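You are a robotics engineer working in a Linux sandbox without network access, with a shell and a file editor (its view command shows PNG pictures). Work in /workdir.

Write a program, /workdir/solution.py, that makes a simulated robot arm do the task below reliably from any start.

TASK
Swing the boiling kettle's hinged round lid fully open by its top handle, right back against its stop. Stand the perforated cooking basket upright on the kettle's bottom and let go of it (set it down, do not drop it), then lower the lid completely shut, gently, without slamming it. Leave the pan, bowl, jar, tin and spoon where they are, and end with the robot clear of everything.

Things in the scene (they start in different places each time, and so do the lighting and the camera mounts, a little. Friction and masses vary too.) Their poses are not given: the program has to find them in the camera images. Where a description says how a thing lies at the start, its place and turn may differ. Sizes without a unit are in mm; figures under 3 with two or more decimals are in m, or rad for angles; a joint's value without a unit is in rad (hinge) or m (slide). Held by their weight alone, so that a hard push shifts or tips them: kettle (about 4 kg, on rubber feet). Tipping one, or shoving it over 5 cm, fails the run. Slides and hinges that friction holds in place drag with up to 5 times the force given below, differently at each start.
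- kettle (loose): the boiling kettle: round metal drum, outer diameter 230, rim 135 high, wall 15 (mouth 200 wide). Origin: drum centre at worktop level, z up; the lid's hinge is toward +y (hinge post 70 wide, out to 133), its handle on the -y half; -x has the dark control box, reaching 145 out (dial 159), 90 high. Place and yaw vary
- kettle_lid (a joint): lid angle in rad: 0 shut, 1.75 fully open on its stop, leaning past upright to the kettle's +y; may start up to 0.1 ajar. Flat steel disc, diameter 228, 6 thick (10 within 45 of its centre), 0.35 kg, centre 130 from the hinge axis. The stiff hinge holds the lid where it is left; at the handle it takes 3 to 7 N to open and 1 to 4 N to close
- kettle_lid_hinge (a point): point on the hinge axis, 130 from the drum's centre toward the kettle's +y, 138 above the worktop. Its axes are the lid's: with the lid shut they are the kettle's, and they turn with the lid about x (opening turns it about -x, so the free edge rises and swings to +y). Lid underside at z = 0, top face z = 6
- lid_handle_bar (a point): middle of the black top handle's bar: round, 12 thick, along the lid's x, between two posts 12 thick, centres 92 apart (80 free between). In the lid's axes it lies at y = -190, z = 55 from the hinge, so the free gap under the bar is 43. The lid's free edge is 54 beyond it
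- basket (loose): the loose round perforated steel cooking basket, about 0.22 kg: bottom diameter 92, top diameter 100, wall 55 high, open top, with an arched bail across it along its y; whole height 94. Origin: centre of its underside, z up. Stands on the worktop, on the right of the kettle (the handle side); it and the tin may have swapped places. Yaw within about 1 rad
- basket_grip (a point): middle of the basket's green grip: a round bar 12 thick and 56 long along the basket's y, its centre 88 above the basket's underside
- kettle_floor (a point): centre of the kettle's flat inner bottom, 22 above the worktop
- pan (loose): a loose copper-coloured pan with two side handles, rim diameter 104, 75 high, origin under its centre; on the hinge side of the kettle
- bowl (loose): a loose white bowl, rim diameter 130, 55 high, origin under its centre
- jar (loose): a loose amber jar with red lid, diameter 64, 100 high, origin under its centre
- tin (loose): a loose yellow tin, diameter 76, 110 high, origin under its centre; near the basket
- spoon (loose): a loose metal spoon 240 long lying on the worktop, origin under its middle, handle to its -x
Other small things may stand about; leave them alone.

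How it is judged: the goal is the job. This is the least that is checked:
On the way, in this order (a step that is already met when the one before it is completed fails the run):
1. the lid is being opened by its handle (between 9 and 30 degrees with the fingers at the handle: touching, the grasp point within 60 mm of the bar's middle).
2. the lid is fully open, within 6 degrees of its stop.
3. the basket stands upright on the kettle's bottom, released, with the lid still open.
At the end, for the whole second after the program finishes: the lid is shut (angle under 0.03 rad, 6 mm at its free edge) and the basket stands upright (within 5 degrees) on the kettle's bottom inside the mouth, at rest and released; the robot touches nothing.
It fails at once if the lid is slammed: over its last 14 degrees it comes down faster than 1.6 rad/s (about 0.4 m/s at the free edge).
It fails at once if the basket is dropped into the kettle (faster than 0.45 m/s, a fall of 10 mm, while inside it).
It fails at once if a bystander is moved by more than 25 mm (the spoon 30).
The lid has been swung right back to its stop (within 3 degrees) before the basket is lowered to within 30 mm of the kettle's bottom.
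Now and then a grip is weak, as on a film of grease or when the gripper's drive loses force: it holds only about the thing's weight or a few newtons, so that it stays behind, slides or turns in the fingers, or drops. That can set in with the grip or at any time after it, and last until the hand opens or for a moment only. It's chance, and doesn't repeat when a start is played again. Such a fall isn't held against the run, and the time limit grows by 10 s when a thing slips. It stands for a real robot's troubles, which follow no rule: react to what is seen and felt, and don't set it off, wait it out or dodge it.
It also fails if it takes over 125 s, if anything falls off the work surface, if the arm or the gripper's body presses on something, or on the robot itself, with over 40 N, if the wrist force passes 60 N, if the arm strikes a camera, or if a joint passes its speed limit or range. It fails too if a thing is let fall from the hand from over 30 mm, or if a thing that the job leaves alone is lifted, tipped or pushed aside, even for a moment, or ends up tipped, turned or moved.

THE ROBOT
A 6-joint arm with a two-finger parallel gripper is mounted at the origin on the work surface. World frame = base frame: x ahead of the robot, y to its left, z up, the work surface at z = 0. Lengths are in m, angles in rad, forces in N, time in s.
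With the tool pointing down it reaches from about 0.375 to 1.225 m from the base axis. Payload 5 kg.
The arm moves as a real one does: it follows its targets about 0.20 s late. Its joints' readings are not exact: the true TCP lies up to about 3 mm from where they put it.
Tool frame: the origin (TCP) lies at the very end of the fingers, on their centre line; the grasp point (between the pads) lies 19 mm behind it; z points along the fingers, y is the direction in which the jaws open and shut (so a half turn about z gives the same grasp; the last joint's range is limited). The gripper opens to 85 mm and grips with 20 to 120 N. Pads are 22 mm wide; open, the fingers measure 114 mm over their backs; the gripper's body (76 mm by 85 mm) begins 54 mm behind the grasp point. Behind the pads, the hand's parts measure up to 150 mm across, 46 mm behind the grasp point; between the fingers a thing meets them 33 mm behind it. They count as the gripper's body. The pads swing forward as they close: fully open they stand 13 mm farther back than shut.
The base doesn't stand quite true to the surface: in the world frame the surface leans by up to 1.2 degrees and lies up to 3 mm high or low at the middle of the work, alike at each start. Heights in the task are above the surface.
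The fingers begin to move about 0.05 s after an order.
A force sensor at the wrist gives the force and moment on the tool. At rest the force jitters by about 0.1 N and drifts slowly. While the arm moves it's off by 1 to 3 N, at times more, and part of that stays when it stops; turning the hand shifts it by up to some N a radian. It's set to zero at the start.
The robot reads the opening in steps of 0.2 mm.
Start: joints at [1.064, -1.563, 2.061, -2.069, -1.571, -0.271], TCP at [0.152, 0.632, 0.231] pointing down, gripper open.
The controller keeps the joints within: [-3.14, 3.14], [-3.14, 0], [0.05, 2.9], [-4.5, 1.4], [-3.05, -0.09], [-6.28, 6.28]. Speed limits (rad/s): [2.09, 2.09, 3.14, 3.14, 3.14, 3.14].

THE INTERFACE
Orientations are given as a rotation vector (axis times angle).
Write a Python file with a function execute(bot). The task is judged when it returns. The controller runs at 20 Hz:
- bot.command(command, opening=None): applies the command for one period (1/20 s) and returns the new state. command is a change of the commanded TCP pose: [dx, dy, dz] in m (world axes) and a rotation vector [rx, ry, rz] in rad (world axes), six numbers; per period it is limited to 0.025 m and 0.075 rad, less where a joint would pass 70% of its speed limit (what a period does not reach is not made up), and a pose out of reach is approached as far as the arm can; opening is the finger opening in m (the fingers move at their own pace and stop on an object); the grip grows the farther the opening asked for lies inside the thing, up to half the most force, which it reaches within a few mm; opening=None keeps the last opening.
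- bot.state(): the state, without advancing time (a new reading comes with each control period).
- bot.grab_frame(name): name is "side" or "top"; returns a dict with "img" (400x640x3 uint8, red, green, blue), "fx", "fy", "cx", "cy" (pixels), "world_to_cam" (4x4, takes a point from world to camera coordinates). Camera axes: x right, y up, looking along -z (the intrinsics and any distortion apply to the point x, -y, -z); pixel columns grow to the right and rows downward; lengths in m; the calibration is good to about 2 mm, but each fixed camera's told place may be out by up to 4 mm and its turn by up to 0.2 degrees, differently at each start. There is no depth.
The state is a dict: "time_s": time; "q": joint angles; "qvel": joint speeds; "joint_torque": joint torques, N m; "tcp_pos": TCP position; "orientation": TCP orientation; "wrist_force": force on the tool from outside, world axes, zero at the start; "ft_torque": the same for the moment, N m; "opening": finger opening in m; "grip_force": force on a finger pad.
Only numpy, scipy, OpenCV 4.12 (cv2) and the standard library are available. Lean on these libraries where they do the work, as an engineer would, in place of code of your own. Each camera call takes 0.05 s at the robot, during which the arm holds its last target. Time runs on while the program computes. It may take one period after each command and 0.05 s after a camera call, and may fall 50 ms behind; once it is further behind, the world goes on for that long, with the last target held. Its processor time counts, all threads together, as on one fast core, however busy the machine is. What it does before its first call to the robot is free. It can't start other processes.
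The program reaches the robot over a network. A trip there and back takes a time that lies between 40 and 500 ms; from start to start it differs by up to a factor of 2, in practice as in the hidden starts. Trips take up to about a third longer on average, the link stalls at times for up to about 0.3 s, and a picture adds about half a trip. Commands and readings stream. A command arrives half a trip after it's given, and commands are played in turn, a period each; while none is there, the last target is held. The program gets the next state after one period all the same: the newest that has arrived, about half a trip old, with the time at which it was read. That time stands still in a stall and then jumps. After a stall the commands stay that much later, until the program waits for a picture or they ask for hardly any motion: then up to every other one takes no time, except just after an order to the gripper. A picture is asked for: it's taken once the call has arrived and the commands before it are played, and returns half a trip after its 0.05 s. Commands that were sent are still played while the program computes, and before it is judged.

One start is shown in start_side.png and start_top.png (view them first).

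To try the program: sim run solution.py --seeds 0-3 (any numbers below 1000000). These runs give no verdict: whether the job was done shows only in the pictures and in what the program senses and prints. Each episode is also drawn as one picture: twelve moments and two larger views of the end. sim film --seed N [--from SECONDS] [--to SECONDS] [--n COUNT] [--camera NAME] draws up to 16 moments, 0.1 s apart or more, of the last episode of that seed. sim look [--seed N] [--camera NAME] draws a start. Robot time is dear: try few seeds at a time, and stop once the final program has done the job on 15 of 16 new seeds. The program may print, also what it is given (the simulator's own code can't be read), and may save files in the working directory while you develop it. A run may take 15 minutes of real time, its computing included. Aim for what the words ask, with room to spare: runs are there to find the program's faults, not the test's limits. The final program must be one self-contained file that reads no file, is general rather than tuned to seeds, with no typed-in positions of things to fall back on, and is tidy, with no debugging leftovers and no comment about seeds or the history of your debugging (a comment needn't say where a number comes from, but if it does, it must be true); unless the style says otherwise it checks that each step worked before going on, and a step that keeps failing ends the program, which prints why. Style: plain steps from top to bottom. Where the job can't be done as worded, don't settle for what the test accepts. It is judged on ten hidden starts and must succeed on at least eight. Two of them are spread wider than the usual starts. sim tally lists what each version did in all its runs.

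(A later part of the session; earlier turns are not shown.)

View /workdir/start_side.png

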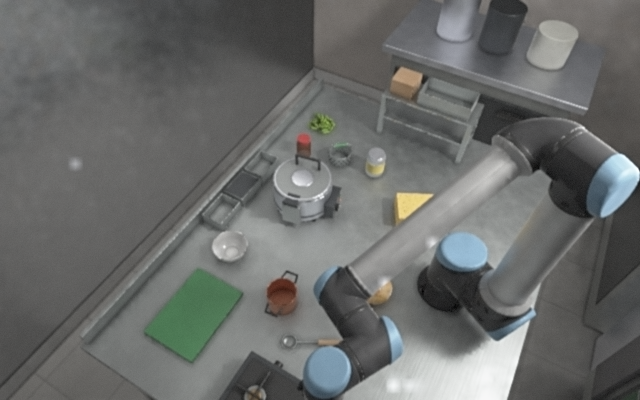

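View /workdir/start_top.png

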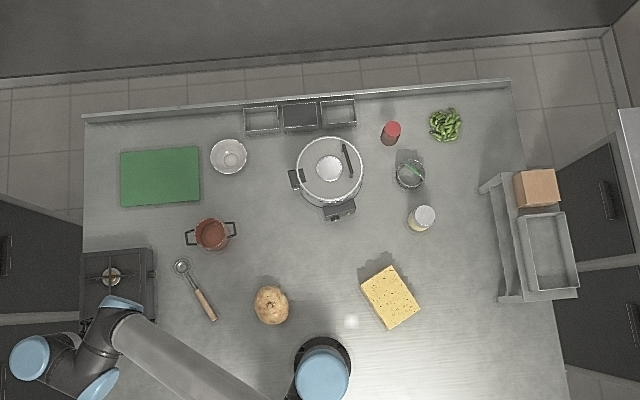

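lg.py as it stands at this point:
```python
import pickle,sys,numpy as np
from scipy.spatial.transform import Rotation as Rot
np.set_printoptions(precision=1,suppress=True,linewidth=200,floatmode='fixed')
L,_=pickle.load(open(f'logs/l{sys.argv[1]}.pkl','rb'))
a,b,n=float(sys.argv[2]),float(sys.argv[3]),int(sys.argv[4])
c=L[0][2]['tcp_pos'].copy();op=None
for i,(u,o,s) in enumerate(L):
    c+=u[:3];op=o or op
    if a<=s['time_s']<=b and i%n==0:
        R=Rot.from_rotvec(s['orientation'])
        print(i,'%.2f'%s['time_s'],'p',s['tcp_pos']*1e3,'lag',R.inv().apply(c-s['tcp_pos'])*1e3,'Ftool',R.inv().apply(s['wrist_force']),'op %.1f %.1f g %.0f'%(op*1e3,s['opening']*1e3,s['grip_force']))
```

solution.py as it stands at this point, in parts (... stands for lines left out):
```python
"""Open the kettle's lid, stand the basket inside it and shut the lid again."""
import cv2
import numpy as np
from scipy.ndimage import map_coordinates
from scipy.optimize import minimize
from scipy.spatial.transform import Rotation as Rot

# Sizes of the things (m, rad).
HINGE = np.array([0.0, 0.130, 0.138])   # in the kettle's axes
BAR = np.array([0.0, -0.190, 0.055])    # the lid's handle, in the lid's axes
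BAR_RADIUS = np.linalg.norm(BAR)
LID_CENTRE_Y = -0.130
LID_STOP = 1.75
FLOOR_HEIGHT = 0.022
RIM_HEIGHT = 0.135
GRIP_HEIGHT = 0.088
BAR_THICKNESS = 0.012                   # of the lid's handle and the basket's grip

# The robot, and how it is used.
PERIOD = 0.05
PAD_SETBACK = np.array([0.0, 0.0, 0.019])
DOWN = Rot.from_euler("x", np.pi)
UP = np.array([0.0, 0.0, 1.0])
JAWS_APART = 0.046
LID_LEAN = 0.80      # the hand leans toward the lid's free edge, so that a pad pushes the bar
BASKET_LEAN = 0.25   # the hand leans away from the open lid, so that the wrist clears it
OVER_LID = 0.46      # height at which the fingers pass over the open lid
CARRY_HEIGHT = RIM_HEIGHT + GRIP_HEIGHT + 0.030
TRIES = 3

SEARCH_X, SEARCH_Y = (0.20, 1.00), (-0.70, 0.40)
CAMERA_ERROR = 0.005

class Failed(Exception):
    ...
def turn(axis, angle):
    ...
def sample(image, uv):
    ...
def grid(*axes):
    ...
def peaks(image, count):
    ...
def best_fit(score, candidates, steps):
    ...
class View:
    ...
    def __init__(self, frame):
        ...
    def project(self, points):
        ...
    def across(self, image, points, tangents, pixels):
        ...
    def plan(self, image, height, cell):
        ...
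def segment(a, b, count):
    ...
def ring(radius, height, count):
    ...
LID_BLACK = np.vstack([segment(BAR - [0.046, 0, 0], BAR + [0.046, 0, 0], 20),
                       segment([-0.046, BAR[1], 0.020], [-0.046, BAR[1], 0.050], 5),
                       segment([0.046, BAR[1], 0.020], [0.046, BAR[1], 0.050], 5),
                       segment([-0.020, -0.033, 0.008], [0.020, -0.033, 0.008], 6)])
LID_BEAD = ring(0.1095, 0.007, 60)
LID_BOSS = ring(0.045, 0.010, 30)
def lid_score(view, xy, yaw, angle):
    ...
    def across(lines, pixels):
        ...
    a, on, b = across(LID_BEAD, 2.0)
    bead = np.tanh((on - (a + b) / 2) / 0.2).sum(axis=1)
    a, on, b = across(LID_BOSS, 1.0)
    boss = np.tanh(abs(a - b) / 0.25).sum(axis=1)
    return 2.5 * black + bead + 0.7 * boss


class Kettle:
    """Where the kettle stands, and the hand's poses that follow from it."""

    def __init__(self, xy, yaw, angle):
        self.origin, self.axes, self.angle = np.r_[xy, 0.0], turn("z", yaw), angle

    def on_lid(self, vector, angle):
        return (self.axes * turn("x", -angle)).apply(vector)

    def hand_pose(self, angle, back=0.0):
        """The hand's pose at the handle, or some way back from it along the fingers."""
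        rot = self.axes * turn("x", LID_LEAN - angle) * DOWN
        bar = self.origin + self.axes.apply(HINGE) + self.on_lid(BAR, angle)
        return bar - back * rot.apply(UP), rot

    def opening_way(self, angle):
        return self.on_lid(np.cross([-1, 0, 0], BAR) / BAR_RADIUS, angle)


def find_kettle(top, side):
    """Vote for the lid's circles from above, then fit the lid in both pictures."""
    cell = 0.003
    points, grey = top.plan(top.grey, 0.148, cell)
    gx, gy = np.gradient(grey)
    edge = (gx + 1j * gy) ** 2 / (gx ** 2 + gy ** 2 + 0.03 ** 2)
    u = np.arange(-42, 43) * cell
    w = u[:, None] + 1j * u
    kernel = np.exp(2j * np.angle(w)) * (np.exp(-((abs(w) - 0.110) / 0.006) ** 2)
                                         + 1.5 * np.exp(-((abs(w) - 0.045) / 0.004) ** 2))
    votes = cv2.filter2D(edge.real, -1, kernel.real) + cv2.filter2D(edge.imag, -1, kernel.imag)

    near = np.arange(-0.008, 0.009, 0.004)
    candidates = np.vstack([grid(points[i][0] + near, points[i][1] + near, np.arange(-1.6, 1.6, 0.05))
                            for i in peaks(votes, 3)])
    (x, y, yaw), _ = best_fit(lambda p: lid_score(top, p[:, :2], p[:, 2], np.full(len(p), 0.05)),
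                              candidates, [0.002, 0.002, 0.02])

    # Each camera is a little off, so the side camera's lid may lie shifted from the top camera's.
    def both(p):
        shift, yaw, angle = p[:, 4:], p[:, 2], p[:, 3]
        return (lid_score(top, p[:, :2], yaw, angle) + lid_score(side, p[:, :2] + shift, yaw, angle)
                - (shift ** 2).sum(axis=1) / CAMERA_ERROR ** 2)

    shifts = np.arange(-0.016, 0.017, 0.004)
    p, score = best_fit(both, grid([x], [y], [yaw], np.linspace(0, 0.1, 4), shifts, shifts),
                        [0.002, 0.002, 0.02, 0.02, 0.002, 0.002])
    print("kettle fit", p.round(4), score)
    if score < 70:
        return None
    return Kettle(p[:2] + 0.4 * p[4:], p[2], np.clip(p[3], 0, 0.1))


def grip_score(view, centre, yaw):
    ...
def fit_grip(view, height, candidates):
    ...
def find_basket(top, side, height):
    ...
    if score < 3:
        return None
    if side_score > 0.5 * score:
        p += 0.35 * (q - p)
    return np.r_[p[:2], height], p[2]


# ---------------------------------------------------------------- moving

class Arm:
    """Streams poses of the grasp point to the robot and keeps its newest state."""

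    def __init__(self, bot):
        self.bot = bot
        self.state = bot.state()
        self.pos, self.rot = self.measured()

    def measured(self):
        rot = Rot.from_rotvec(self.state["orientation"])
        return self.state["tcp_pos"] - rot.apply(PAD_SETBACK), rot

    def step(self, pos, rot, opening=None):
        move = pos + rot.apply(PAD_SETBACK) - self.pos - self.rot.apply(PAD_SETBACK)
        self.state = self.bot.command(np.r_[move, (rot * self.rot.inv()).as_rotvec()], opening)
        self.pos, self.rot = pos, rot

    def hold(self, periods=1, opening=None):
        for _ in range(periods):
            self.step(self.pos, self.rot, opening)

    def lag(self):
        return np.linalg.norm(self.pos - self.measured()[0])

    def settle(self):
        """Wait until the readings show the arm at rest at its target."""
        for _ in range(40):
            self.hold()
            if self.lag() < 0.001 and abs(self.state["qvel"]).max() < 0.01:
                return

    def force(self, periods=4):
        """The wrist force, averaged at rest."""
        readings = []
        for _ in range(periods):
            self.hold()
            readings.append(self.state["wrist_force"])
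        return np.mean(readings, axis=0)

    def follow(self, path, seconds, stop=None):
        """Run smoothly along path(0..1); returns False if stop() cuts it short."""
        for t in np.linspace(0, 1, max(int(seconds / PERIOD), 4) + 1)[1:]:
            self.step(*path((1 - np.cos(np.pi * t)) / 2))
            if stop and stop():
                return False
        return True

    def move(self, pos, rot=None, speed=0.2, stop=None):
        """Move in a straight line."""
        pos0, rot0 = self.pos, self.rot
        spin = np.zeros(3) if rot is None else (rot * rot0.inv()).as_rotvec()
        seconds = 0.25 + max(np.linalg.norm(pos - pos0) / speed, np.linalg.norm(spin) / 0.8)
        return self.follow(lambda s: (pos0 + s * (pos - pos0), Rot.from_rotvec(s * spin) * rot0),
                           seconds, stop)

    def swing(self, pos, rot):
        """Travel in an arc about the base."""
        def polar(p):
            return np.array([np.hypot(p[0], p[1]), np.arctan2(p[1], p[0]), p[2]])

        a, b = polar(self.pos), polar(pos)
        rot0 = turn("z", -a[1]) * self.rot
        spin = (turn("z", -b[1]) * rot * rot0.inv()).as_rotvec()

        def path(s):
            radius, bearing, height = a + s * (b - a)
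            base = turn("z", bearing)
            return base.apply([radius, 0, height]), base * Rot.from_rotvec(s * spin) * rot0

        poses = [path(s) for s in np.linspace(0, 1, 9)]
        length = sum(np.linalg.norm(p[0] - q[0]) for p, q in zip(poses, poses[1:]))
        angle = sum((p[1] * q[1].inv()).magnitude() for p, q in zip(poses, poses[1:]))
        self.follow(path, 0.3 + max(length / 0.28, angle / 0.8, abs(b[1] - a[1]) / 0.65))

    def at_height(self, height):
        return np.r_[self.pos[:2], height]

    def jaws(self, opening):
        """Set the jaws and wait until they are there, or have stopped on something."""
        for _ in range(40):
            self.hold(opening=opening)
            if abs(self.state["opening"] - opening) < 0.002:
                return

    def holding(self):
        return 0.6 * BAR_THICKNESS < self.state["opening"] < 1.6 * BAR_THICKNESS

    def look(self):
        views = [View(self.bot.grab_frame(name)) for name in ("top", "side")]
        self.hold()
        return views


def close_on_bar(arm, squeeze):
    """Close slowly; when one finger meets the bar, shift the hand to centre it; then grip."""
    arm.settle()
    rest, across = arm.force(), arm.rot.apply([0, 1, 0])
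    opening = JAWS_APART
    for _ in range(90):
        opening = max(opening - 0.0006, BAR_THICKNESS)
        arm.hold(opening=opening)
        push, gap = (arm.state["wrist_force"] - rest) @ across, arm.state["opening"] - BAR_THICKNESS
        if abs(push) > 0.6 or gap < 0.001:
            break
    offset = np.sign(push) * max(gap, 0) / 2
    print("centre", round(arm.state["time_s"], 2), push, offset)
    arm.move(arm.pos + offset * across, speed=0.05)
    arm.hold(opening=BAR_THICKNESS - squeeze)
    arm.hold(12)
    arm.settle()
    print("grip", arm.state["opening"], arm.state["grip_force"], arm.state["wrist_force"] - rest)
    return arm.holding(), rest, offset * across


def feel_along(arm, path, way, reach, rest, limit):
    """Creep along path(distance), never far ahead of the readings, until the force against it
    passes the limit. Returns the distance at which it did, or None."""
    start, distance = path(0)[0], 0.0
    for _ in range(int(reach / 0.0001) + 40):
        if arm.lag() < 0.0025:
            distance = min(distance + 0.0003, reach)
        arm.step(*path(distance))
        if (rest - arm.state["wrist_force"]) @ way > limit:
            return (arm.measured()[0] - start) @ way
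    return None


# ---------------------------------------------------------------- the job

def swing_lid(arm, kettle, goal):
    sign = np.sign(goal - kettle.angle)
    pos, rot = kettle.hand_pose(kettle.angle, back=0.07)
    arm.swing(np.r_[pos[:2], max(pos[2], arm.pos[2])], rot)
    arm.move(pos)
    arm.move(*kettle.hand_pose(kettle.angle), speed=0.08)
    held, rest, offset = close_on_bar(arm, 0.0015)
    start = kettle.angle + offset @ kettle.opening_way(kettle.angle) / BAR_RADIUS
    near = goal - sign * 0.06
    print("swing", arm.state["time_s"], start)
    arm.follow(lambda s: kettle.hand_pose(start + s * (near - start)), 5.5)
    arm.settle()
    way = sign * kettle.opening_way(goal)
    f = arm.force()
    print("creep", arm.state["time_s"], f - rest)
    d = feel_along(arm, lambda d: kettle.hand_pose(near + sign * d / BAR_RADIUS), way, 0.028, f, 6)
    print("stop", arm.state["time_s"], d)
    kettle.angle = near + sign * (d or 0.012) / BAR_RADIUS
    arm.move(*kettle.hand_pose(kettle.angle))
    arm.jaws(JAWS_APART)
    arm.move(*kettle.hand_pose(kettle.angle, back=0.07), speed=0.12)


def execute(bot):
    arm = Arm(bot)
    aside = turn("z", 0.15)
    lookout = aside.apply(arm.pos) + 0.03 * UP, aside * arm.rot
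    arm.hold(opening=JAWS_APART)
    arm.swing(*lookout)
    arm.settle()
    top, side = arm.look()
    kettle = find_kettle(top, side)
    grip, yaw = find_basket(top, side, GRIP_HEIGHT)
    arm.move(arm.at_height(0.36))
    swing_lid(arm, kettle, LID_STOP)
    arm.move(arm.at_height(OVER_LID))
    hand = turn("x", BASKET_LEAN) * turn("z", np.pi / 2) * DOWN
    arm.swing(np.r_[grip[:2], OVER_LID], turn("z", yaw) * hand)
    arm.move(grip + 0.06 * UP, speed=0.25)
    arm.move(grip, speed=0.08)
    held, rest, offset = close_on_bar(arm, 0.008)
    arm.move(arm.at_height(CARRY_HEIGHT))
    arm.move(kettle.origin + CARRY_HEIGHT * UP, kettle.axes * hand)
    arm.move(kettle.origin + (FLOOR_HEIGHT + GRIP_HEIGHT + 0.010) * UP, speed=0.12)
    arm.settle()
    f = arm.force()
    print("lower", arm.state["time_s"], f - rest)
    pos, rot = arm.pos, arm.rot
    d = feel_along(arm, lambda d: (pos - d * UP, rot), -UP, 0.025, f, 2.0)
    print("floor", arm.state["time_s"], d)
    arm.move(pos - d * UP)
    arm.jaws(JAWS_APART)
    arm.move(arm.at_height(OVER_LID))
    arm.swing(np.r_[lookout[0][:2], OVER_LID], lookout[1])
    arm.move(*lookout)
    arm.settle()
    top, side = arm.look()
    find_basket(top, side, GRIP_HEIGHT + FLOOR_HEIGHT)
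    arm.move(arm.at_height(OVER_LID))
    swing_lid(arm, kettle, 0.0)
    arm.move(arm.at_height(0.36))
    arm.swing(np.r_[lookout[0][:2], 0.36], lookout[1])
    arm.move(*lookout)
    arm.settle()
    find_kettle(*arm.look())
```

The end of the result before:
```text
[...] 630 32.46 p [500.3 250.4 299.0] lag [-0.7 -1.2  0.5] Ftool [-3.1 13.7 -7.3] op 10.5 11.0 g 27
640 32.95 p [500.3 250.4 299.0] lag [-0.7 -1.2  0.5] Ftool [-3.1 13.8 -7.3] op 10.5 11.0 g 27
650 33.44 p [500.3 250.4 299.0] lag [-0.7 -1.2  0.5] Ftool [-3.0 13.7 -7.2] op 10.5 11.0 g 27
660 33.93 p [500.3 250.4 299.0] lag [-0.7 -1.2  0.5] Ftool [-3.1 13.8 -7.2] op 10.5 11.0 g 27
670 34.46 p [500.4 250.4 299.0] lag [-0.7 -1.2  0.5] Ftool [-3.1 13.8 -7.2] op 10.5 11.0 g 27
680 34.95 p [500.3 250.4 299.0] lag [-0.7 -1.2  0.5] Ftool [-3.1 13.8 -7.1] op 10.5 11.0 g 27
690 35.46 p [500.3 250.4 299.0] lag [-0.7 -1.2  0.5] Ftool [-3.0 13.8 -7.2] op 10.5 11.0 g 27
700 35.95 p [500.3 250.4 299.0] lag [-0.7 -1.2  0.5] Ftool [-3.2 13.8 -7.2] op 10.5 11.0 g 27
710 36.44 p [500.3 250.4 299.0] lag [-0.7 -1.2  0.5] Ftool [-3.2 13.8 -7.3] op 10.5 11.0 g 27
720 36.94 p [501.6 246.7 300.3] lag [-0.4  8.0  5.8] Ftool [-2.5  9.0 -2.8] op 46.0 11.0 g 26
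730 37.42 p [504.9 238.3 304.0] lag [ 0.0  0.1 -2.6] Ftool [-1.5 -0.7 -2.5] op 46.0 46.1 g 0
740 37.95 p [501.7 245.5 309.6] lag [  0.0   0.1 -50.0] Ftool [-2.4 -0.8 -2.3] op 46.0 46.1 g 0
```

```bash
cd /workdir; python3 lg.py 0 46.5 50 3; python3 lg.py 0 65.5 77 5; echo; python3 lg.py 1 54.5 58 3;  python3 lg.py 1 73.3 87 6
```

```text
909 46.58 p [535.4 -66.6 100.3] lag [-0.6  0.2  2.2] Ftool [-0.1  0.4  1.1] op 4.0 10.1 g 58
912 46.74 p [535.4 -66.6  99.3] lag [-0.6  0.2  2.2] Ftool [-0.3  0.2  1.1] op 4.0 10.1 g 58
915 46.84 p [535.4 -66.6  98.8] lag [-0.6  0.2  2.2] Ftool [0.0 0.4 1.2] op 4.0 10.1 g 58
918 47.04 p [535.4 -66.6  98.0] lag [-0.6  0.2  2.3] Ftool [-0.2  0.5  1.2] op 4.0 10.1 g 58
921 47.21 p [535.4 -66.6  97.2] lag [-0.6  0.2  2.1] Ftool [-0.1  0.5  1.5] op 4.0 10.1 g 58
924 47.34 p [535.4 -66.6  96.6] lag [-0.6  0.2  2.4] Ftool [0.0 0.4 1.2] op 4.0 10.1 g 58
927 47.43 p [535.4 -66.6  96.1] lag [-0.6  0.2  2.2] Ftool [0.0 0.5 1.2] op 4.0 10.1 g 58
930 47.64 p [535.4 -66.6  95.1] lag [-0.6  0.2  2.1] Ftool [-0.1  0.6  1.3] op 4.0 10.1 g 58
933 47.81 p [535.4 -66.6  94.2] lag [-0.6  0.2  2.1] Ftool [-0.2  0.6  1.2] op 4.0 10.1 g 58
936 47.91 p [535.4 -66.6  93.8] lag [-0.6  0.2  2.4] Ftool [0.1 0.6 1.3] op 4.0 10.1 g 58
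939 48.11 p [535.4 -66.6  92.9] lag [-0.6  0.2  2.4] Ftool [-0.1  0.7  1.4] op 4.0 10.1 g 58
942 48.26 p [535.8 -66.8  92.4] lag [-0.6 -0.2  2.2] Ftool [  2.7  -1.2 -10.0] op 4.0 10.1 g 60
945 48.40 p [536.3 -67.1  92.3] lag [ 0.0 -0.8  0.0] Ftool [  5.2  -2.5 -18.8] op 4.0 10.1 g 60
948 48.52 p [536.8 -67.3  92.2] lag [ 0.1 -1.4 -0.3] Ftool [  7.4  -4.0 -28.4] op 46.0 10.1 g 61
951 48.70 p [537.1 -67.5  92.2] lag [ 0.2 -1.8 -0.3] Ftool [  7.4  -0.4 -24.4] op 46.0 10.1 g 61
954 48.81 p [536.6 -67.3  92.4] lag [ 0.1 -1.2 -0.1] Ftool [ 2.3  2.2 -8.8] op 46.0 10.1 g 59
957 49.00 p [535.6 -66.7  92.3] lag [ 0.0 -0.0 -0.2] Ftool [ 0.4  0.6 -1.0] op 46.0 37.1 g 0
960 49.11 p [535.5 -66.7  92.4] lag [ 0.2 -0.0 -0.6] Ftool [ 0.4  0.6 -0.9] op 46.0 45.9 g 0
963 49.28 p [535.5 -66.7  92.5] lag [ 2.2  0.0 -8.7] Ftool [ 0.5  0.4 -0.9] op 46.0 46.1 g 0
966 49.44 p [535.5 -66.7  92.5] lag [  6.7   0.0 -26.2] Ftool [ 0.5  0.5 -0.9] op 46.0 46.1 g 0
969 49.61 p [535.5 -66.7  93.4] lag [ 13.0   0.1 -51.1] Ftool [ 1.1  0.3 -0.8] op 46.0 46.1 g 0
972 49.73 p [535.4 -66.6  97.8] lag [ 20.3   0.1 -79.4] Ftool [ 0.0  0.6 -0.9] op 46.0 46.1 g 0
975 49.91 p [535.5 -66.7 115.1] lag [  25.6   -0.0 -100.2] Ftool [0.8 0.5 0.5] op 46.0 46.1 g 0
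1270 65.57 p [620.5 124.4 298.7] lag [0.0 0.0 0.0] Ftool [3.7 1.9 2.4] op 34.0 38.9 g 0
1275 65.81 p [620.6 124.3 298.9] lag [-0.1  1.1  0.1] Ftool [ 2.8  7.7 -0.9] op 32.2 36.0 g 3
1280 66.07 p [620.7 124.3 299.4] lag [-0.2  9.4  0.4] Ftool [ 1.0 13.1 -2.8] op 32.2 34.2 g 5
1285 66.31 p [620.9 124.3 300.0] lag [-0.3 11.5  0.7] Ftool [-0.3 16.2 -6.5] op 10.5 32.4 g 7
1290 66.60 p [619.2 121.4 303.9] lag [ 0.0  6.4 -0.0] Ftool [4.0 1.4 2.4] op 10.5 32.2 g 0
1295 66.83 p [618.1 118.9 308.5] lag [-0.0  1.0  0.0] Ftool [3.6 1.8 2.4] op 10.5 17.6 g 0
1300 67.12 p [617.9 118.4 309.4] lag [-0.0 -3.5  5.8] Ftool [4.1 0.9 1.4] op 10.5 11.0 g 23
1305 67.32 p [617.9 118.4 309.4] lag [-0.0 -0.6  7.8] Ftool [4.2 0.8 1.4] op 10.5 11.0 g 23
1310 67.60 p [618.6 117.0 307.7] lag [-1.2  5.9  9.6] Ftool [  0.8  22.5 -43.7] op 10.5 11.0 g 28
1315 67.84 p [617.8 114.5 308.2] lag [-1.5 12.1 13.0] Ftool [ -2.1  24.7 -49.6] op 10.5 11.0 g 29
1320 68.11 p [615.5 109.2 310.2] lag [-1.5 17.2 16.4] Ftool [ -1.1  21.8 -45.5] op 10.5 11.0 g 28
1325 68.35 p [612.2 101.8 313.1] lag [-1.5 22.1 20.2] Ftool [ -1.4  21.1 -43.4] op 10.5 11.0 g 28
1330 68.58 p [608.1  92.8 316.0] lag [-1.5 27.3 24.5] Ftool [ -1.3  20.3 -41.5] op 10.5 11.0 g 28
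1335 68.85 p [601.9  78.9 319.4] lag [-1.5 29.9 26.7] Ftool [ -2.8  18.2 -39.6] op 10.5 11.0 g 27
1340 69.10 p [595.2  64.0 321.5] lag [-1.4 32.9 29.2] Ftool [ -3.3  18.2 -37.1] op 10.5 11.0 g 27
1345 69.36 p [587.4  46.6 322.2] lag [-1.4 34.7 30.7] Ftool [ -4.2  17.0 -33.8] op 10.5 11.0 g 27
1350 69.60 p [579.5  28.9 320.8] lag [-1.3 36.7 32.4] Ftool [ -4.1  15.7 -32.1] op 10.5 11.0 g 26
1355 69.85 p [570.9   9.9 316.9] lag [-1.2 37.7 32.8] Ftool [ -4.4  14.5 -29.1] op 10.5 11.0 g 26
1360 70.11 p [561.9  -9.8 310.1] lag [-1.0 37.3 32.0] Ftool [ -4.6  12.5 -26.8] op 10.5 11.0 g 26
1365 70.36 p [553.5 -28.2 300.9] lag [-0.8 36.8 31.0] Ftool [ -6.9  12.3 -25.0] op 10.5 11.0 g 25
1370 70.60 p [545.9 -44.8 289.8] lag [-0.6 36.1 29.8] Ftool [ -5.5  11.2 -23.6] op 10.5 11.0 g 25
1375 70.85 p [538.9 -60.2 276.6] lag [-0.4 34.1 27.5] Ftool [ -6.7  10.4 -20.3] op 10.5 11.0 g 25
1380 71.08 p [533.4 -72.2 263.9] lag [-0.2 32.9 26.0] Ftool [ -7.5   8.5 -19.3] op 10.5 11.0 g 25
1385 71.37 p [527.4 -85.0 246.8] lag [ 0.1 27.2 20.4] Ftool [ -8.9   6.3 -16.5] op 10.5 11.0 g 25
1390 71.57 p [524.2 -91.9 235.5] lag [ 0.1 25.8 18.9] Ftool [ -6.2   5.9 -13.3] op 10.5 11.0 g 24
1395 71.83 p [520.8 -99.0 221.5] lag [ 0.3 20.4 14.1] Ftool [ -6.9   3.9 -10.3] op 10.5 11.0 g 24
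1400 72.07 p [ 518.7 -103.5  210.9] lag [ 0.5 15.8 10.4] Ftool [-6.9  1.6 -8.9] op 10.5 11.0 g 24
1405 72.36 p [ 516.9 -107.2  200.3] lag [0.6 9.0 5.4] Ftool [-6.3  1.7 -6.3] op 10.5 11.0 g 24
1410 72.58 p [ 516.0 -108.9  194.8] lag [0.7 4.3 2.3] Ftool [-7.4  0.1 -5.6] op 10.5 11.0 g 24
1415 72.81 p [ 515.6 -109.9  191.2] lag [0.7 1.1 0.2] Ftool [-7.0 -0.2 -4.6] op 10.5 11.0 g 24
1420 73.05 p [ 515.4 -110.2  190.0] lag [ 0.7  0.1 -0.4] Ftool [-7.0 -0.5 -4.4] op 10.5 11.0 g 24
1425 73.34 p [ 515.4 -110.3  189.9] lag [ 0.7  0.2 -0.3] Ftool [-7.1 -0.7 -4.4] op 10.5 11.0 g 24
1430 73.57 p [ 515.4 -110.3  189.9] lag [0.7 1.4 0.4] Ftool [-7.1 -0.7 -4.4] op 10.5 11.0 g 24
1435 73.83 p [ 515.4 -110.3  189.5] lag [0.7 2.0 0.8] Ftool [-7.1 -1.0 -4.4] op 10.5 11.0 g 24
1440 74.09 p [ 515.2 -110.6  188.3] lag [0.7 1.8 0.6] Ftool [-7.5 -1.0 -4.3] op 10.5 11.0 g 24
1445 74.33 p [ 515.1 -110.9  187.2] lag [0.7 2.0 0.8] Ftool [-7.7 -0.8 -3.9] op 10.5 11.0 g 24
1450 74.61 p [ 514.9 -111.2  186.0] lag [0.8 1.5 0.4] Ftool [-7.5 -1.2 -4.1] op 10.5 11.0 g 24
1455 74.86 p [ 514.8 -111.4  185.0] lag [0.8 1.8 0.6] Ftool [-7.6 -1.0 -3.7] op 10.5 11.0 g 24
1460 75.10 p [ 514.7 -111.6  184.1] lag [0.8 1.9 0.7] Ftool [-7.9 -1.2 -3.5] op 10.5 11.0 g 24
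1465 75.35 p [ 514.8 -112.0  183.1] lag [0.6 1.8 0.6] Ftool [-12.1 -11.7 -10.9] op 10.5 11.0 g 25
1470 75.58 p [ 515.1 -112.3  182.8] lag [ 0.1 -0.3 -0.5] Ftool [-15.5 -25.9 -20.3] op 46.0 11.0 g 26
1475 75.84 p [ 515.2 -112.4  182.8] lag [ 0.0 -0.3 -0.5] Ftool [-16.3 -26.3 -19.3] op 46.0 11.0 g 26
1480 76.07 p [ 515.1 -112.6  183.2] lag [ 0.0 -0.2 -0.1] Ftool [ 3.5  1.4 -2.2] op 46.0 32.9 g 0
1485 76.36 p [ 515.1 -112.5  183.3] lag [  0.0  -0.0 -10.3] Ftool [ 3.6  1.4 -2.0] op 46.0 46.1 g 0
1490 76.62 p [ 514.9 -112.9  183.7] lag [  0.1  -0.0 -41.3] Ftool [ 3.1  1.6 -1.8] op 46.0 46.1 g 0
1495 76.80 p [ 512.6 -117.9  189.3] lag [  0.1  -0.0 -58.9] Ftool [ 3.6  1.4 -1.6] op 46.0 46.1 g 0

1071 54.50 p [584.1  56.8 101.5] lag [-0.1  0.1 -0.1] Ftool [0.0 1.1 1.8] op 4.0 9.9 g 58
1074 54.65 p [584.1  56.8 101.5] lag [-0.2  0.1  0.5] Ftool [-0.1  1.0  1.8] op 4.0 9.9 g 58
1077 54.80 p [584.1  56.8 101.5] lag [-0.4  0.1  1.3] Ftool [-0.1  1.1  1.9] op 4.0 9.9 g 58
1080 54.95 p [584.1  56.8 101.3] lag [-0.6  0.1  2.0] Ftool [-0.1  1.1  1.9] op 4.0 9.9 g 58
1083 55.10 p [584.1  56.8 100.6] lag [-0.7  0.1  2.3] Ftool [0.1 0.9 1.9] op 4.0 9.9 g 58
1086 55.26 p [584.1  56.8  99.8] lag [-0.6  0.1  2.0] Ftool [0.1 1.2 2.0] op 4.0 9.9 g 58
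1089 55.41 p [584.1  56.8  98.9] lag [-0.6  0.1  2.0] Ftool [-0.0  1.0  1.5] op 4.0 9.9 g 58
1092 55.55 p [584.1  56.8  98.1] lag [-0.6  0.1  2.1] Ftool [0.0 1.3 1.8] op 4.0 9.9 g 58
1095 55.67 p [584.1  56.8  97.5] lag [-0.7  0.1  2.4] Ftool [0.1 1.1 1.7] op 4.0 9.9 g 58
1098 55.84 p [584.1  56.8  96.5] lag [-0.6  0.1  2.1] Ftool [-0.1  1.2  1.7] op 4.0 9.9 g 58
1101 55.98 p [584.1  56.8  95.8] lag [-0.6  0.1  2.2] Ftool [-0.1  1.3  2.0] op 4.0 9.9 g 58
1104 56.16 p [584.5  56.7  95.4] lag [-0.2 -0.3  1.4] Ftool [  4.5  -0.9 -10.5] op 4.0 9.9 g 60
1107 56.29 p [585.0  56.7  95.2] lag [ 0.5 -0.7 -0.2] Ftool [  8.0  -2.7 -20.8] op 4.0 9.9 g 61
1110 56.45 p [585.5  56.6  95.1] lag [ 0.8 -1.1 -0.2] Ftool [ 10.6  -3.5 -27.8] op 46.0 9.9 g 61
1113 56.60 p [585.2  56.6  95.4] lag [ 0.6 -0.9  0.0] Ftool [ 1.0  2.7 -7.3] op 46.0 9.9 g 59
1116 56.76 p [584.2  56.8  95.3] lag [ 0.1 -0.0 -0.2] Ftool [0.4 1.2 0.1] op 46.0 30.8 g 0
1119 56.88 p [584.2  56.8  95.4] lag [ 0.0 -0.0 -0.1] Ftool [0.4 1.2 0.0] op 46.0 45.7 g 0
1122 57.04 p [584.2  56.8  95.5] lag [ 1.2  0.0 -4.9] Ftool [0.3 1.2 0.1] op 46.0 46.1 g 0
1125 57.18 p [584.2  56.8  95.5] lag [  4.9   0.0 -19.2] Ftool [0.4 1.1 0.1] op 46.0 46.1 g 0
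1128 57.32 p [584.1  56.8  95.9] lag [ 10.6   0.1 -41.8] Ftool [0.3 1.3 0.9] op 46.0 46.1 g 0
1131 57.49 p [584.0  56.8 102.3] lag [ 16.8   0.1 -65.8] Ftool [0.5 0.6 0.5] op 46.0 46.1 g 0
1134 57.62 p [584.1  56.8 114.8] lag [ 22.9   0.0 -89.6] Ftool [0.6 0.9 1.1] op 46.0 46.1 g 0
1137 57.75 p [584.3  56.8 132.7] lag [  28.6   -0.1 -111.4] Ftool [0.7 1.7 1.2] op 46.0 46.1 g 0
1140 57.95 p [584.6  56.7 172.2] lag [  29.3   -0.4 -113.5] Ftool [0.4 0.4 1.0] op 46.0 46.1 g 0
1434 73.37 p [504.9 238.2 304.0] lag [0.0 0.0 0.0] Ftool [-1.7 -0.6 -2.4] op 16.0 19.6 g 0
1440 73.68 p [505.2 238.1 304.7] lag [-0.2  1.8  0.2] Ftool [-5.2  8.0 -4.6] op 14.8 16.2 g 4
1446 73.97 p [505.4 237.8 305.2] lag [-0.3  2.0  0.3] Ftool [-5.1  7.2 -3.9] op 10.5 14.9 g 4
1452 74.28 p [505.7 236.5 306.8] lag [-0.1 -0.0  0.1] Ftool [-2.7  2.0 -3.4] op 10.5 11.0 g 25
1458 74.59 p [505.7 236.5 306.8] lag [-0.1 -0.9  1.6] Ftool [-2.1  0.4 -3.7] op 10.5 11.0 g 25
1464 74.84 p [505.9 236.4 306.6] lag [-0.2  2.4  3.4] Ftool [ -5.2   2.2 -14.1] op 10.5 11.0 g 26
1470 75.15 p [506.9 234.8 307.1] lag [-0.5  7.7  6.5] Ftool [-11.5   5.7 -25.4] op 10.5 11.0 g 27
1476 75.47 p [509.4 229.1 309.5] lag [-0.5 12.2  9.6] Ftool [-11.2   5.8 -24.9] op 10.5 11.0 g 27
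1482 75.78 p [513.3 220.3 312.7] lag [-0.5 16.9 13.0] Ftool [-10.3   5.1 -24.5] op 10.5 11.0 g 27
1488 76.07 p [518.5 208.3 316.0] lag [-0.5 21.4 16.5] Ftool [-10.2   4.5 -21.6] op 10.5 11.0 g 26
1494 76.33 p [524.6 194.2 318.7] lag [-0.4 26.3 20.6] Ftool [ -8.7   3.6 -20.6] op 10.5 11.0 g 26
1500 76.68 p [534.1 172.3 320.1] lag [-0.4 26.5 20.5] Ftool [ -8.9   2.8 -17.2] op 10.5 11.0 g 26
1506 76.99 p [543.5 150.6 318.4] lag [-0.3 27.9 21.3] Ftool [ -8.4   1.1 -14.6] op 10.5 11.0 g 26
1512 77.28 p [552.8 129.2 313.5] lag [-0.2 29.6 22.6] Ftool [ -7.7  -0.0 -11.9] op 10.5 11.0 g 25
1518 77.59 p [562.2 107.3 305.1] lag [-0.1 30.2 22.6] Ftool [-7.8 -0.9 -8.0] op 10.5 11.0 g 25
1524 77.88 p [570.7  87.4 293.8] lag [ 0.1 30.8 22.6] Ftool [-5.7 -3.0 -5.8] op 10.5 11.0 g 25
1530 78.16 p [578.4  69.4 280.0] lag [ 0.3 30.5 21.8] Ftool [-5.6 -4.3  0.4] op 10.5 11.0 g 25
1536 78.47 p [585.6  52.7 263.1] lag [ 0.4 27.8 18.8] Ftool [-4.4 -5.7  2.8] op 10.5 11.0 g 25
1542 78.78 p [591.4  39.0 245.0] lag [ 0.6 23.8 15.0] Ftool [-4.9 -8.5  8.1] op 10.5 11.0 g 24
1548 79.07 p [595.3  29.8 229.5] lag [ 0.7 20.9 12.3] Ftool [-5.0 -9.3 10.8] op 10.5 11.0 g 24
1554 79.36 p [598.2  22.9 215.3] lag [ 0.8 16.6  8.9] Ftool [ -6.2 -10.1  11.9] op 10.5 11.0 g 24
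1560 79.61 p [600.1  18.7 205.3] lag [ 0.7 12.9  6.4] Ftool [-5.4 -9.2 11.2] op 10.5 11.0 g 24
1566 79.97 p [601.6  15.2 195.2] lag [0.7 5.6 1.7] Ftool [-5.3 -9.2 12.2] op 10.5 11.0 g 24
1572 80.28 p [602.2  13.9 190.6] lag [ 0.7  1.5 -0.9] Ftool [-5.1 -9.3 12.6] op 10.5 11.0 g 24
1578 80.58 p [602.4  13.6 189.8] lag [ 0.6  0.7 -1.3] Ftool [-5.1 -9.1 12.2] op 10.5 11.0 g 24
1584 80.89 p [602.4  13.6 189.7] lag [ 0.6  0.6 -1.3] Ftool [-5.1 -9.1 12.5] op 10.5 11.0 g 24
1590 81.18 p [602.4  13.6 189.7] lag [ 0.6  0.6 -1.3] Ftool [-5.2 -9.1 12.3] op 10.5 11.0 g 24
1596 81.49 p [602.4  13.6 189.7] lag [ 0.6  0.6 -1.3] Ftool [-5.2 -9.2 12.4] op 10.5 11.0 g 24
1602 81.76 p [602.4  13.6 189.7] lag [ 0.6  0.6 -1.3] Ftool [-5.2 -9.1 12.3] op 10.5 11.0 g 24
1608 82.08 p [602.4  13.6 189.7] lag [ 0.6  0.6 -1.3] Ftool [-5.2 -9.2 12.3] op 10.5 11.0 g 24
1614 82.39 p [602.4  13.6 189.7] lag [ 0.6  1.6 -0.8] Ftool [-5.2 -9.2 12.4] op 10.5 11.0 g 24
1620 82.62 p [602.4  13.5 189.5] lag [ 0.7  2.3 -0.4] Ftool [-5.6 -9.4 12.3] op 10.5 11.0 g 24
1626 82.97 p [602.5  13.2 188.0] lag [ 0.7  2.0 -0.6] Ftool [-5.3 -9.4 12.7] op 10.5 11.0 g 24
1632 83.25 p [602.6  13.0 187.4] lag [ 0.7  2.1 -0.5] Ftool [-5.3 -9.3 12.8] op 10.5 11.0 g 24
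1638 83.58 p [602.7  12.7 186.0] lag [ 0.7  2.3 -0.4] Ftool [-5.5 -9.4 13.1] op 10.5 11.0 g 24
1644 83.89 p [602.8  12.4 184.9] lag [ 0.7  2.0 -0.6] Ftool [-5.7 -9.4 13.3] op 10.5 11.0 g 24
1650 84.19 p [603.0  12.1 183.8] lag [ 0.7  2.0 -0.6] Ftool [-5.3 -9.6 13.5] op 10.5 11.0 g 24
1656 84.49 p [603.1  11.8 182.5] lag [ 0.7  2.1 -0.6] Ftool [-5.6 -9.8 13.7] op 10.5 11.0 g 24
1662 84.77 p [603.2  11.6 181.4] lag [ 0.7  2.2 -0.5] Ftool [-5.7 -9.8 13.8] op 10.5 11.0 g 24
1668 85.08 p [603.3  11.3 180.2] lag [ 0.7  2.1 -0.6] Ftool [ -6.5 -13.7  10.6] op 10.5 11.0 g 25
1674 85.34 p [603.6  11.1 180.0] lag [ 0.5  0.4 -1.3] Ftool [-11.1 -28.0   1.0] op 10.5 11.0 g 26
1680 85.69 p [603.7  11.0 180.0] lag [ 0.4  0.4 -1.2] Ftool [-2.3  1.9  1.5] op 46.0 14.6 g 0
1686 85.97 p [604.6  10.2 180.5] lag [-0.0 -0.0 -2.7] Ftool [-1.8  1.0  0.9] op 46.0 45.9 g 0
1692 86.29 p [604.6   9.8 180.9] lag [  0.1  -0.0 -34.5] Ftool [-1.7  1.1  1.1] op 46.0 46.1 g 0
1698 86.57 p [609.1  -0.3 191.8] lag [  0.0  -0.0 -51.4] Ftool [-1.4  1.1  0.8] op 46.0 46.1 g 0
1704 86.85 p [619.0 -22.5 215.5] lag [ -0.1 -12.3 -32.1] Ftool [-2.2  1.2  0.9] op 46.0 46.1 g 0
```

```bash
cd /workdir; python3 - <<'E'
s=open('solution.py').read()
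head=s[:s.index('class Kettle:')]
head=head.replace('from scipy.ndimage import map_coordinates','from scipy.ndimage import map_coordinates, uniform_filter1d')
head=head.replace('LID_LEAN = 0.80 ','LID_LEAN = 0.90 ').replace('TRIES = 3','TRAVEL_SPEED = 0.40\nTRIES = 3').replace('OVER_LID = 0.46','OVER_LID = 0.47')
rest='''class Kettle:
    """Where the kettle stands, how far its lid is open, and the hand's poses at the handle."""

    def __init__(self, seen_at, yaw, angle):
        self.seen_at = seen_at    # x and y, as the top and the side camera have them
        self.origin = np.r_[0.6 * seen_at[0] + 0.4 * seen_at[1], 0.0]
        self.yaw, self.axes, self.angle = yaw, turn("z", yaw), angle

    def hand_pose(self, angle, back=0.0):
        """The hand's pose at the handle, or some way back from it along the fingers."""
        rot = self.axes * turn("x", LID_LEAN - angle) * DOWN
        bar = self.origin + self.axes.apply(HINGE + turn("x", -angle).apply(BAR))
        return bar - back * rot.apply(UP), rot

    def see_angle(self, views):
        angles = np.arange(-0.05, LID_STOP + 0.1, 0.005)
        score = sum(lid_score(view, np.tile(xy, (len(angles), 1)), np.full(len(angles), self.yaw), angles)
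                    for view, xy in zip(views, self.seen_at))
        print("lid seen", angles[np.argmax(score)].round(3), score.max().round(), np.median(score).round())
        return np.clip(angles[np.argmax(score)], 0, LID_STOP)


'''
rest+=s[s.index('def find_kettle'):s.index('# ---------------------------------------------------------------- moving')].replace('Kettle(p[:2] + 0.4 * p[4:], p[2], np.clip(p[3], 0, 0.1))','Kettle((p[:2], p[:2] + p[4:]), p[2], np.clip(p[3] + 0.04, 0, 0.1))')
rest+='''# ---------------------------------------------------------------- moving

def polar(p):
    return np.array([np.hypot(p[0], p[1]), np.arctan2(p[1], p[0]), p[2]])


def leg(start, end, speed):
    """Poses a period apart between two poses, in an arc about the base: rows of position and quaternion."""
    a, b = polar(start[0]), polar(end[0])
    rot = turn("z", -a[1]) * start[1]
    spin = (turn("z", -b[1]) * end[1] * rot.inv()).as_rotvec()

    def poses(count):
        s = np.linspace(0, 1, count + 1)[:, None]
        radius, bearing, height = (a + s * (b - a)).T
        base = turn("z", bearing)
        return base.apply(np.c_[radius, 0 * radius, height]), base * Rot.from_rotvec(s * spin) * rot

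    pos, rots = poses(10)
    seconds = max(10 * np.linalg.norm(np.diff(pos, axis=0), axis=1).max() / speed,
                  10 * (rots[1:] * rots[:-1].inv()).magnitude().max() / 1.2,
                  np.linalg.norm(spin) / 1.2, abs(b[1] - a[1]) / 0.9)
    pos, rots = poses(int(seconds / PERIOD) + 1)
    return np.c_[pos, rots.as_quat()]


class Arm:
    """Streams poses of the grasp point to the robot and keeps its newest state."""

    def __init__(self, bot):
        self.bot = bot
        self.state = bot.state()
        self.pos, self.rot = self.measured()
        aside = turn("z", 0.15)
        self.lookout = aside.apply(self.pos) + 0.03 * UP, aside * self.rot

    def measured(self):
        rot = Rot.from_rotvec(self.state["orientation"])
        return self.state["tcp_pos"] - rot.apply(PAD_SETBACK), rot

    def step(self, pos, rot, opening=None):
        move = pos + rot.apply(PAD_SETBACK) - self.pos - self.rot.apply(PAD_SETBACK)
        self.state = self.bot.command(np.r_[move, (rot * self.rot.inv()).as_rotvec()], opening)
        self.pos, self.rot = pos, rot

    def hold(self, periods=1, opening=None):
        for _ in range(periods):
            self.step(self.pos, self.rot, opening)

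    def settle(self):
        """Wait until the readings show the arm at rest at its target; returns whether they do."""
        for _ in range(40):
            self.hold()
            pos, rot = self.measured()
            if np.linalg.norm(pos - self.pos) < 0.002 and abs(self.state["qvel"]).max() < 0.01:
                return True
        self.pos, self.rot = pos, rot
        print("UNSETTLED")
        return False

    def force(self):
        """The wrist force, averaged at rest."""
        readings = []
        for _ in range(4):
            self.hold()
            readings.append(self.state["wrist_force"])
        return np.mean(readings, axis=0)

    def move(self, *waypoints, going_well=lambda: True):
        """Pass through waypoints (position, rotation, speed) with the corners rounded.
        Stops and returns False as soon as going_well() fails."""
        ends = [(self.pos, self.rot)] + [w[:2] for w in waypoints]
        rows = np.vstack([leg(a, b, w[2]) for a, b, w in zip(ends, ends[1:], waypoints)])
        flips = np.cumprod(np.sign((rows[1:, 3:] * rows[:-1, 3:]).sum(axis=1)))
        rows[1:, 3:] *= flips[:, None]
        rows = uniform_filter1d(np.pad(rows, ((3, 3), (0, 0)), mode="edge"), 7, axis=0, mode="nearest")
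        for row in rows[1:]:
            self.step(row[:3], Rot.from_quat(row[3:]))
            if not going_well():
                return False
        return True

    def open_jaws(self):
        for _ in range(40):
            self.hold(opening=JAWS_APART)
            if abs(self.state["opening"] - JAWS_APART) < 0.004:
                return
        raise Failed("the jaws do not open")

    def holding(self):
        return self.state["grip_force"] > 1.0 and self.state["opening"] < BAR_THICKNESS + 0.008

    def look(self, height):
        """Go to where the arm hides nothing, crossing at the given height, and take both pictures."""
        pos, rot = self.lookout
        over = [] if height is None else [(at_height(self.pos, height), self.rot, TRAVEL_SPEED),
                                          (at_height(turn("z", -0.3).apply(pos), height), turn("z", -0.3) * rot, TRAVEL_SPEED)]
        self.move(*over, (pos, rot, TRAVEL_SPEED))
        self.hold(4)
        views = [View(self.bot.grab_frame(name)) for name in ("top", "side")]
        self.settle()
        return views

    def come_to(self, pos, rot, height):
        """Waypoints from the lookout to a pose, crossing at the given height."""
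        away = turn("z", -0.3)
        return [(at_height(away.apply(self.pos), height), away * self.rot, TRAVEL_SPEED),
                (at_height(pos, height), rot, TRAVEL_SPEED), (pos, rot, 0.3)]


def at_height(pos, height):
    return np.r_[pos[:2], height]


def feel_bar(arm):
    """Close slowly until one finger meets the bar; returns how far the bar is off centre along tool y."""
    rest, across = arm.force(), arm.rot.apply([0, 1, 0])
    opening = JAWS_APART
    for _ in range(80):
        opening = max(opening - 0.0007, BAR_THICKNESS)
        arm.hold(opening=opening)
        push, gap = (arm.state["wrist_force"] - rest) @ across, arm.state["opening"] - BAR_THICKNESS
        if abs(push) > 0.6 or gap < 0.001:
            break
    arm.hold(opening=arm.state["opening"] + 0.001)
    print("centre", round(arm.state["time_s"], 2), push.round(2), round(np.sign(push) * max(gap, 0) / 2, 4))
    return np.sign(push) * max(gap, 0) / 2


def grip(arm, squeeze):
    """Close on the bar; returns whether it is felt between the pads."""
    for _ in range(30):
        arm.hold(opening=BAR_THICKNESS - squeeze)
        if arm.state["opening"] < BAR_THICKNESS + 0.0005:
            break
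    arm.hold(3)
    print("grip", arm.state["opening"], round(arm.state["grip_force"], 1))
    return arm.holding()


def feel_along(arm, path, reach, limit):
    """Creep along path(distance), never far ahead of the readings, until the wrist force changes
    by the limit. Returns the distance at which it did; None if it does not, or the grip is lost."""
    rest, start, distance = arm.force(), arm.measured()[0], 0.0
    for _ in range(int(reach / 0.0001)):
        done = np.linalg.norm(arm.measured()[0] - start)
        if not arm.holding() or done > reach:
            break
        if np.linalg.norm(arm.state["wrist_force"] - rest) > limit:
            return done
        distance = np.clip(done + 0.0016, distance, distance + 0.0003)
        arm.step(*path(distance))
    return None


# ---------------------------------------------------------------- the job

def swing_lid(arm, kettle, goal):
    """Take the handle and swing the lid until it meets its end; returns whether that was felt."""
    sign, start = np.sign(goal - LID_STOP / 2), kettle.angle
    height = OVER_LID if start > 0.2 else 0.33
    arm.move(*arm.come_to(*kettle.hand_pose(start, back=0.08), height), (*kettle.hand_pose(start), 0.1))
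    arm.settle()
    start -= feel_bar(arm) / (BAR @ turn("x", LID_LEAN).apply(UP))
    arm.move((*kettle.hand_pose(start), 0.03))
    arm.hold(3)
    angle, met = start, None
    if grip(arm, 0.0006):
        near = goal - sign * 0.07
        print("swing", arm.state["time_s"], start)
        for t in np.linspace(0, 1, int((1.0 + 2.2 * abs(near - start)) / PERIOD)):
            angle = start + (near - start) * (1 - np.cos(np.pi * t)) / 2
            arm.step(*kettle.hand_pose(angle))
            if not arm.holding():
                break
        else:
            arm.settle()
            met = feel_along(arm, lambda d: kettle.hand_pose(near + sign * d / BAR_RADIUS), 0.030, 3.5)
            print("stop", arm.state["time_s"], met)
    if met is not None:
        angle = near + sign * met / BAR_RADIUS
        arm.step(*kettle.hand_pose(angle))
    arm.open_jaws()
    arm.move((*kettle.hand_pose(angle, back=0.08), 0.2))
    kettle.angle = angle
    return met is not None


def move_lid(arm, kettle, goal):
    for _ in range(TRIES):
        felt = swing_lid(arm, kettle, goal)
        views = arm.look(0.33 if felt and goal == 0 else OVER_LID)
        seen = kettle.see_angle(views)
        if felt and abs(seen - goal) < 0.08:
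            return views
        kettle.angle = seen
    raise Failed("the lid does not reach its end")


def carry_basket(arm, kettle, where, yaw):
    hand = turn("x", BASKET_LEAN) * turn("z", -np.pi / 2) * DOWN
    rot = turn("z", yaw) * hand
    arm.move(*arm.come_to(where + 0.07 * UP, rot, OVER_LID), (where, rot, 0.1))
    arm.settle()
    where = where + feel_bar(arm) * rot.apply([0, 1, 0])
    arm.move((where, rot, 0.03))
    arm.hold(3)
    met = None
    low = kettle.origin + (FLOOR_HEIGHT + GRIP_HEIGHT + 0.010) * UP
    rot2 = kettle.axes * hand
    if grip(arm, 0.0011) and arm.move((at_height(where, CARRY_HEIGHT), rot, 0.2), (at_height(low, CARRY_HEIGHT), rot2, 0.25),
                               (low + 0.02 * UP, rot2, 0.15), (low, rot2, 0.04), going_well=arm.holding):
        arm.settle()
        met = feel_along(arm, lambda d: (low - d * UP, rot2), 0.025, 2.5)
        print("floor", arm.state["time_s"], met)
    if met is not None:
        arm.step(low - met * UP, rot2)
    else:
        print("LOST", arm.state["time_s"], arm.pos)
    arm.open_jaws()


def execute(bot):
    arm = Arm(bot)
    arm.hold(opening=JAWS_APART)
    kettle = find_kettle(*arm.look(None))
    views = move_lid(arm, kettle, LID_STOP)
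    carry_basket(arm, kettle, *find_basket(*views, GRIP_HEIGHT))
    views = arm.look(OVER_LID)
    find_basket(*views, GRIP_HEIGHT + FLOOR_HEIGHT)
    views = move_lid(arm, kettle, 0.0)
    find_kettle(*views)
'''
open('solution.py','w').write(head+rest)
E
python3 - <<'E'
import sys;sys.path.insert(0,'/workdir')
from solution import *
k=Kettle((np.array([.5,0]),)*2,0.2,0)
p,r=k.hand_pose(.3);p2,_=k.hand_pose(.301)
print((p2-p)@r.apply([0,1,0])/.001, -(BAR @ turn("x", LID_LEAN).apply(UP)))
E
cat solution.py wrap.txt > dbg.py; sim run dbg.py --seeds 1-4
```

```text
-0.18305814203449305 -0.1830206610841084
seed 1: ran (72.48 s, 0.5 s of it while the program computed)
  peaks (forces smoothed over 0.04 s; joint_speed as a share of its limit): {'wrist_N': 24.82, 'joint_speed': 0.36}
  printed:
    kettle fit [ 0.5847  0.0572  0.4103 -0.0111  0.0035 -0.0121] 153.20715347311966
    centre 9.52 -3.12 -0.0006
    grip 0.01152 8.6
    swing 10.5083 0.03197445273118612
    stop 19.1083 0.009586527704982294
    lid seen 1.735 47.0 4.0
    grip fit [ 0.5826 -0.3667  0.4927] 7.9920254 [ 0.0003 -0.008  -0.028 ] 6.2489805
    centre 33.42 0.1 0.0003
    grip 0.011340000000000001 16.6
    floor 41.8167 0.006171485768446334
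    grip fit [0.5878 0.0534 0.3948] 7.3347516 [ 0.0144  0.0303 -1.0459] 0.7035609
    centre 54.28 4.16 0.001
    grip 0.01152 8.8
    swing 55.3417 1.7228925215339974
    stop 65.1333 0.013333999830472152
    lid seen -0.05 154.0 4.0
    kettle fit [ 0.5842  0.0575  0.4116 -0.0514  0.0036 -0.0123] 147.77851627446776
    log 2 t 70.8417
seed 2: ran (75.38 s, 0.5 s of it while the program computed)
  peaks (forces smoothed over 0.04 s; joint_speed as a share of its limit): {'wrist_N': 27.52, 'joint_speed': 0.4}
  printed:
    kettle fit [ 0.5202  0.0082 -0.3579  0.0147  0.0044 -0.001 ] 174.8777123801362
    centre 9.76 -3.48 -0.0011
    grip 0.01152 9.3
    swing 10.8167 0.06077811806973381
    stop 20.0833 0.011082440839411302
    lid seen 1.765 92.0 2.0
    grip fit [ 0.5959 -0.3273 -1.3016] 6.8142796 [0.0018 0.008  0.0102] 6.060147
    centre 35.32 1.45 0.0008
    grip 0.011340000000000001 16.6
    floor 43.5583 0.005528564137626783
    grip fit [ 0.5299  0.0027 -0.4019] 8.075954 [-0.0001  0.0002  0.0183] 6.4033866
    centre 57.02 1.77 0.001
    grip 0.0117 10.0
    swing 58.1417 1.7304552620582125
    stop 67.8417 0.013025557060653826
    lid seen -0.045 164.0 3.0
    kettle fit [ 0.5211  0.0095 -0.3443 -0.055   0.0036 -0.0016] 171.6358146545435
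    log 3 t 73.7083
seed 3: stopped at 124.87 s: the program stopped with an error, or used up its computing time (124.87 s, 0.22 s of it while the program computed)
  peaks (forces smoothed over 0.04 s; joint_speed as a share of its limit): {'wrist_N': 54.25, 'joint_speed': 0.37}
  printed:
    Traceback (most recent call last):
      File "/workdir/dbg.py", line 462, in execute
        try: _execute(b)
             ~~~~~~~~^^^
      File "/workdir/dbg.py", line 448, in execute
        views = move_lid(arm, kettle, 0.0)
      File "/workdir/dbg.py", line 414, in move_lid
        raise Failed("the lid does not reach its end")
    program.Failed: the lid does not reach its end
    kettle fit [ 0.4482 -0.0184  0.0736  0.0228 -0.0026 -0.0022] 160.68610530480694
    centre 10.03 8.2 0.0014
    grip 0.01152 7.8
    swing 11.1917 0.05528396021023819
    UNSETTLED
    stop 18.4833 0.0021384812722078385
    UNSETTLED
    lid seen 1.61 66.0 2.0
    centre 32.9 -2.6 -0.0002
    grip 0.0117 12.6
    swing 34.0 1.611147411438446
    stop 37.7167 0.0036680873811975575
    lid seen 1.71 45.0 3.0
    grip fit [ 0.3906 -0.3115 -1.2749] 9.414804 [-0.0043 -0.004   0.036 ] 7.726484
    centre 52.58 1.36 0.0039
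    grip 0.011340000000000001 17.3
    floor 61.5833 0.0073083449631712325
    grip fit [ 0.451  -0.0233  0.0983] 9.746215 [-0.0019 -0.022   0.5882] 3.7354362
    centre 75.13 1.05 0.0006
    grip 0.0117 12.0
    swing 76.2333 1.6954299851933126
    stop 88.6333 0.017542085209371713
    lid seen 0.975 33.0 3.0
    centre 102.78 0.04 0.0003
    grip 0.011340000000000001 0.0
    lid seen 0.975 33.0 2.0
    centre 117.71 -0.02 -0.0002
    grip 0.011340000000000001 0.0
    lid seen 0.975 33.0 3.0
    log 5 t 124.7333
seed 4: ran (103.95 s, 0.52 s of it while the program computed)
  peaks (forces smoothed over 0.04 s; joint_speed as a share of its limit): {'wrist_N': 29.62, 'joint_speed': 0.38}
  printed:
    kettle fit [ 0.6401 -0.0072 -0.3842  0.0405  0.0026  0.0047] 149.36331821062706
    centre 10.09 1.84 0.0013
    grip 0.01152 8.3
    swing 11.2417 0.07340263166023286
    UNSETTLED
    stop 18.5167 0.0009108507268216054
    UNSETTLED
    lid seen 1.665 54.0 -3.0
    centre 34.05 -6.17 -0.002
    grip 0.01152 9.6
    swing 35.5917 1.6759823666251328
    stop 42.2417 0.014740896648595998
    lid seen 1.725 60.0 -3.0
    grip fit [ 0.4751 -0.3588 -1.0078] 9.35713 [-0.0004  0.0042  0.0382] 7.301826
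    centre 58.47 -1.57 -0.0008
    grip 0.011340000000000001 17.0
    floor 68.575 0.008592782924242932
    grip fit [ 0.6396 -0.0089 -0.4201] 9.07416 [0.0002 0.0042 0.0411] 6.280755
    centre 83.23 2.44 0.0017
    grip 0.01152 9.6
    swing 84.3833 1.745508722023097
    stop 95.7667 0.013804502006272016
    lid seen -0.035 142.0 -0.0
    kettle fit [ 0.6395 -0.0087 -0.4014 -0.0364  0.0028  0.0038] 158.11039262806665
    log 4 t 102.1083
seed 1 drawn, picture: /workdir/pics/film_26_1.png
seed 2 drawn, picture: /workdir/pics/film_26_2.png
seed 3 drawn, picture: /workdir/pics/film_26_3.png
seed 4 drawn, picture: /workdir/pics/film_26_4.png
4 run
```

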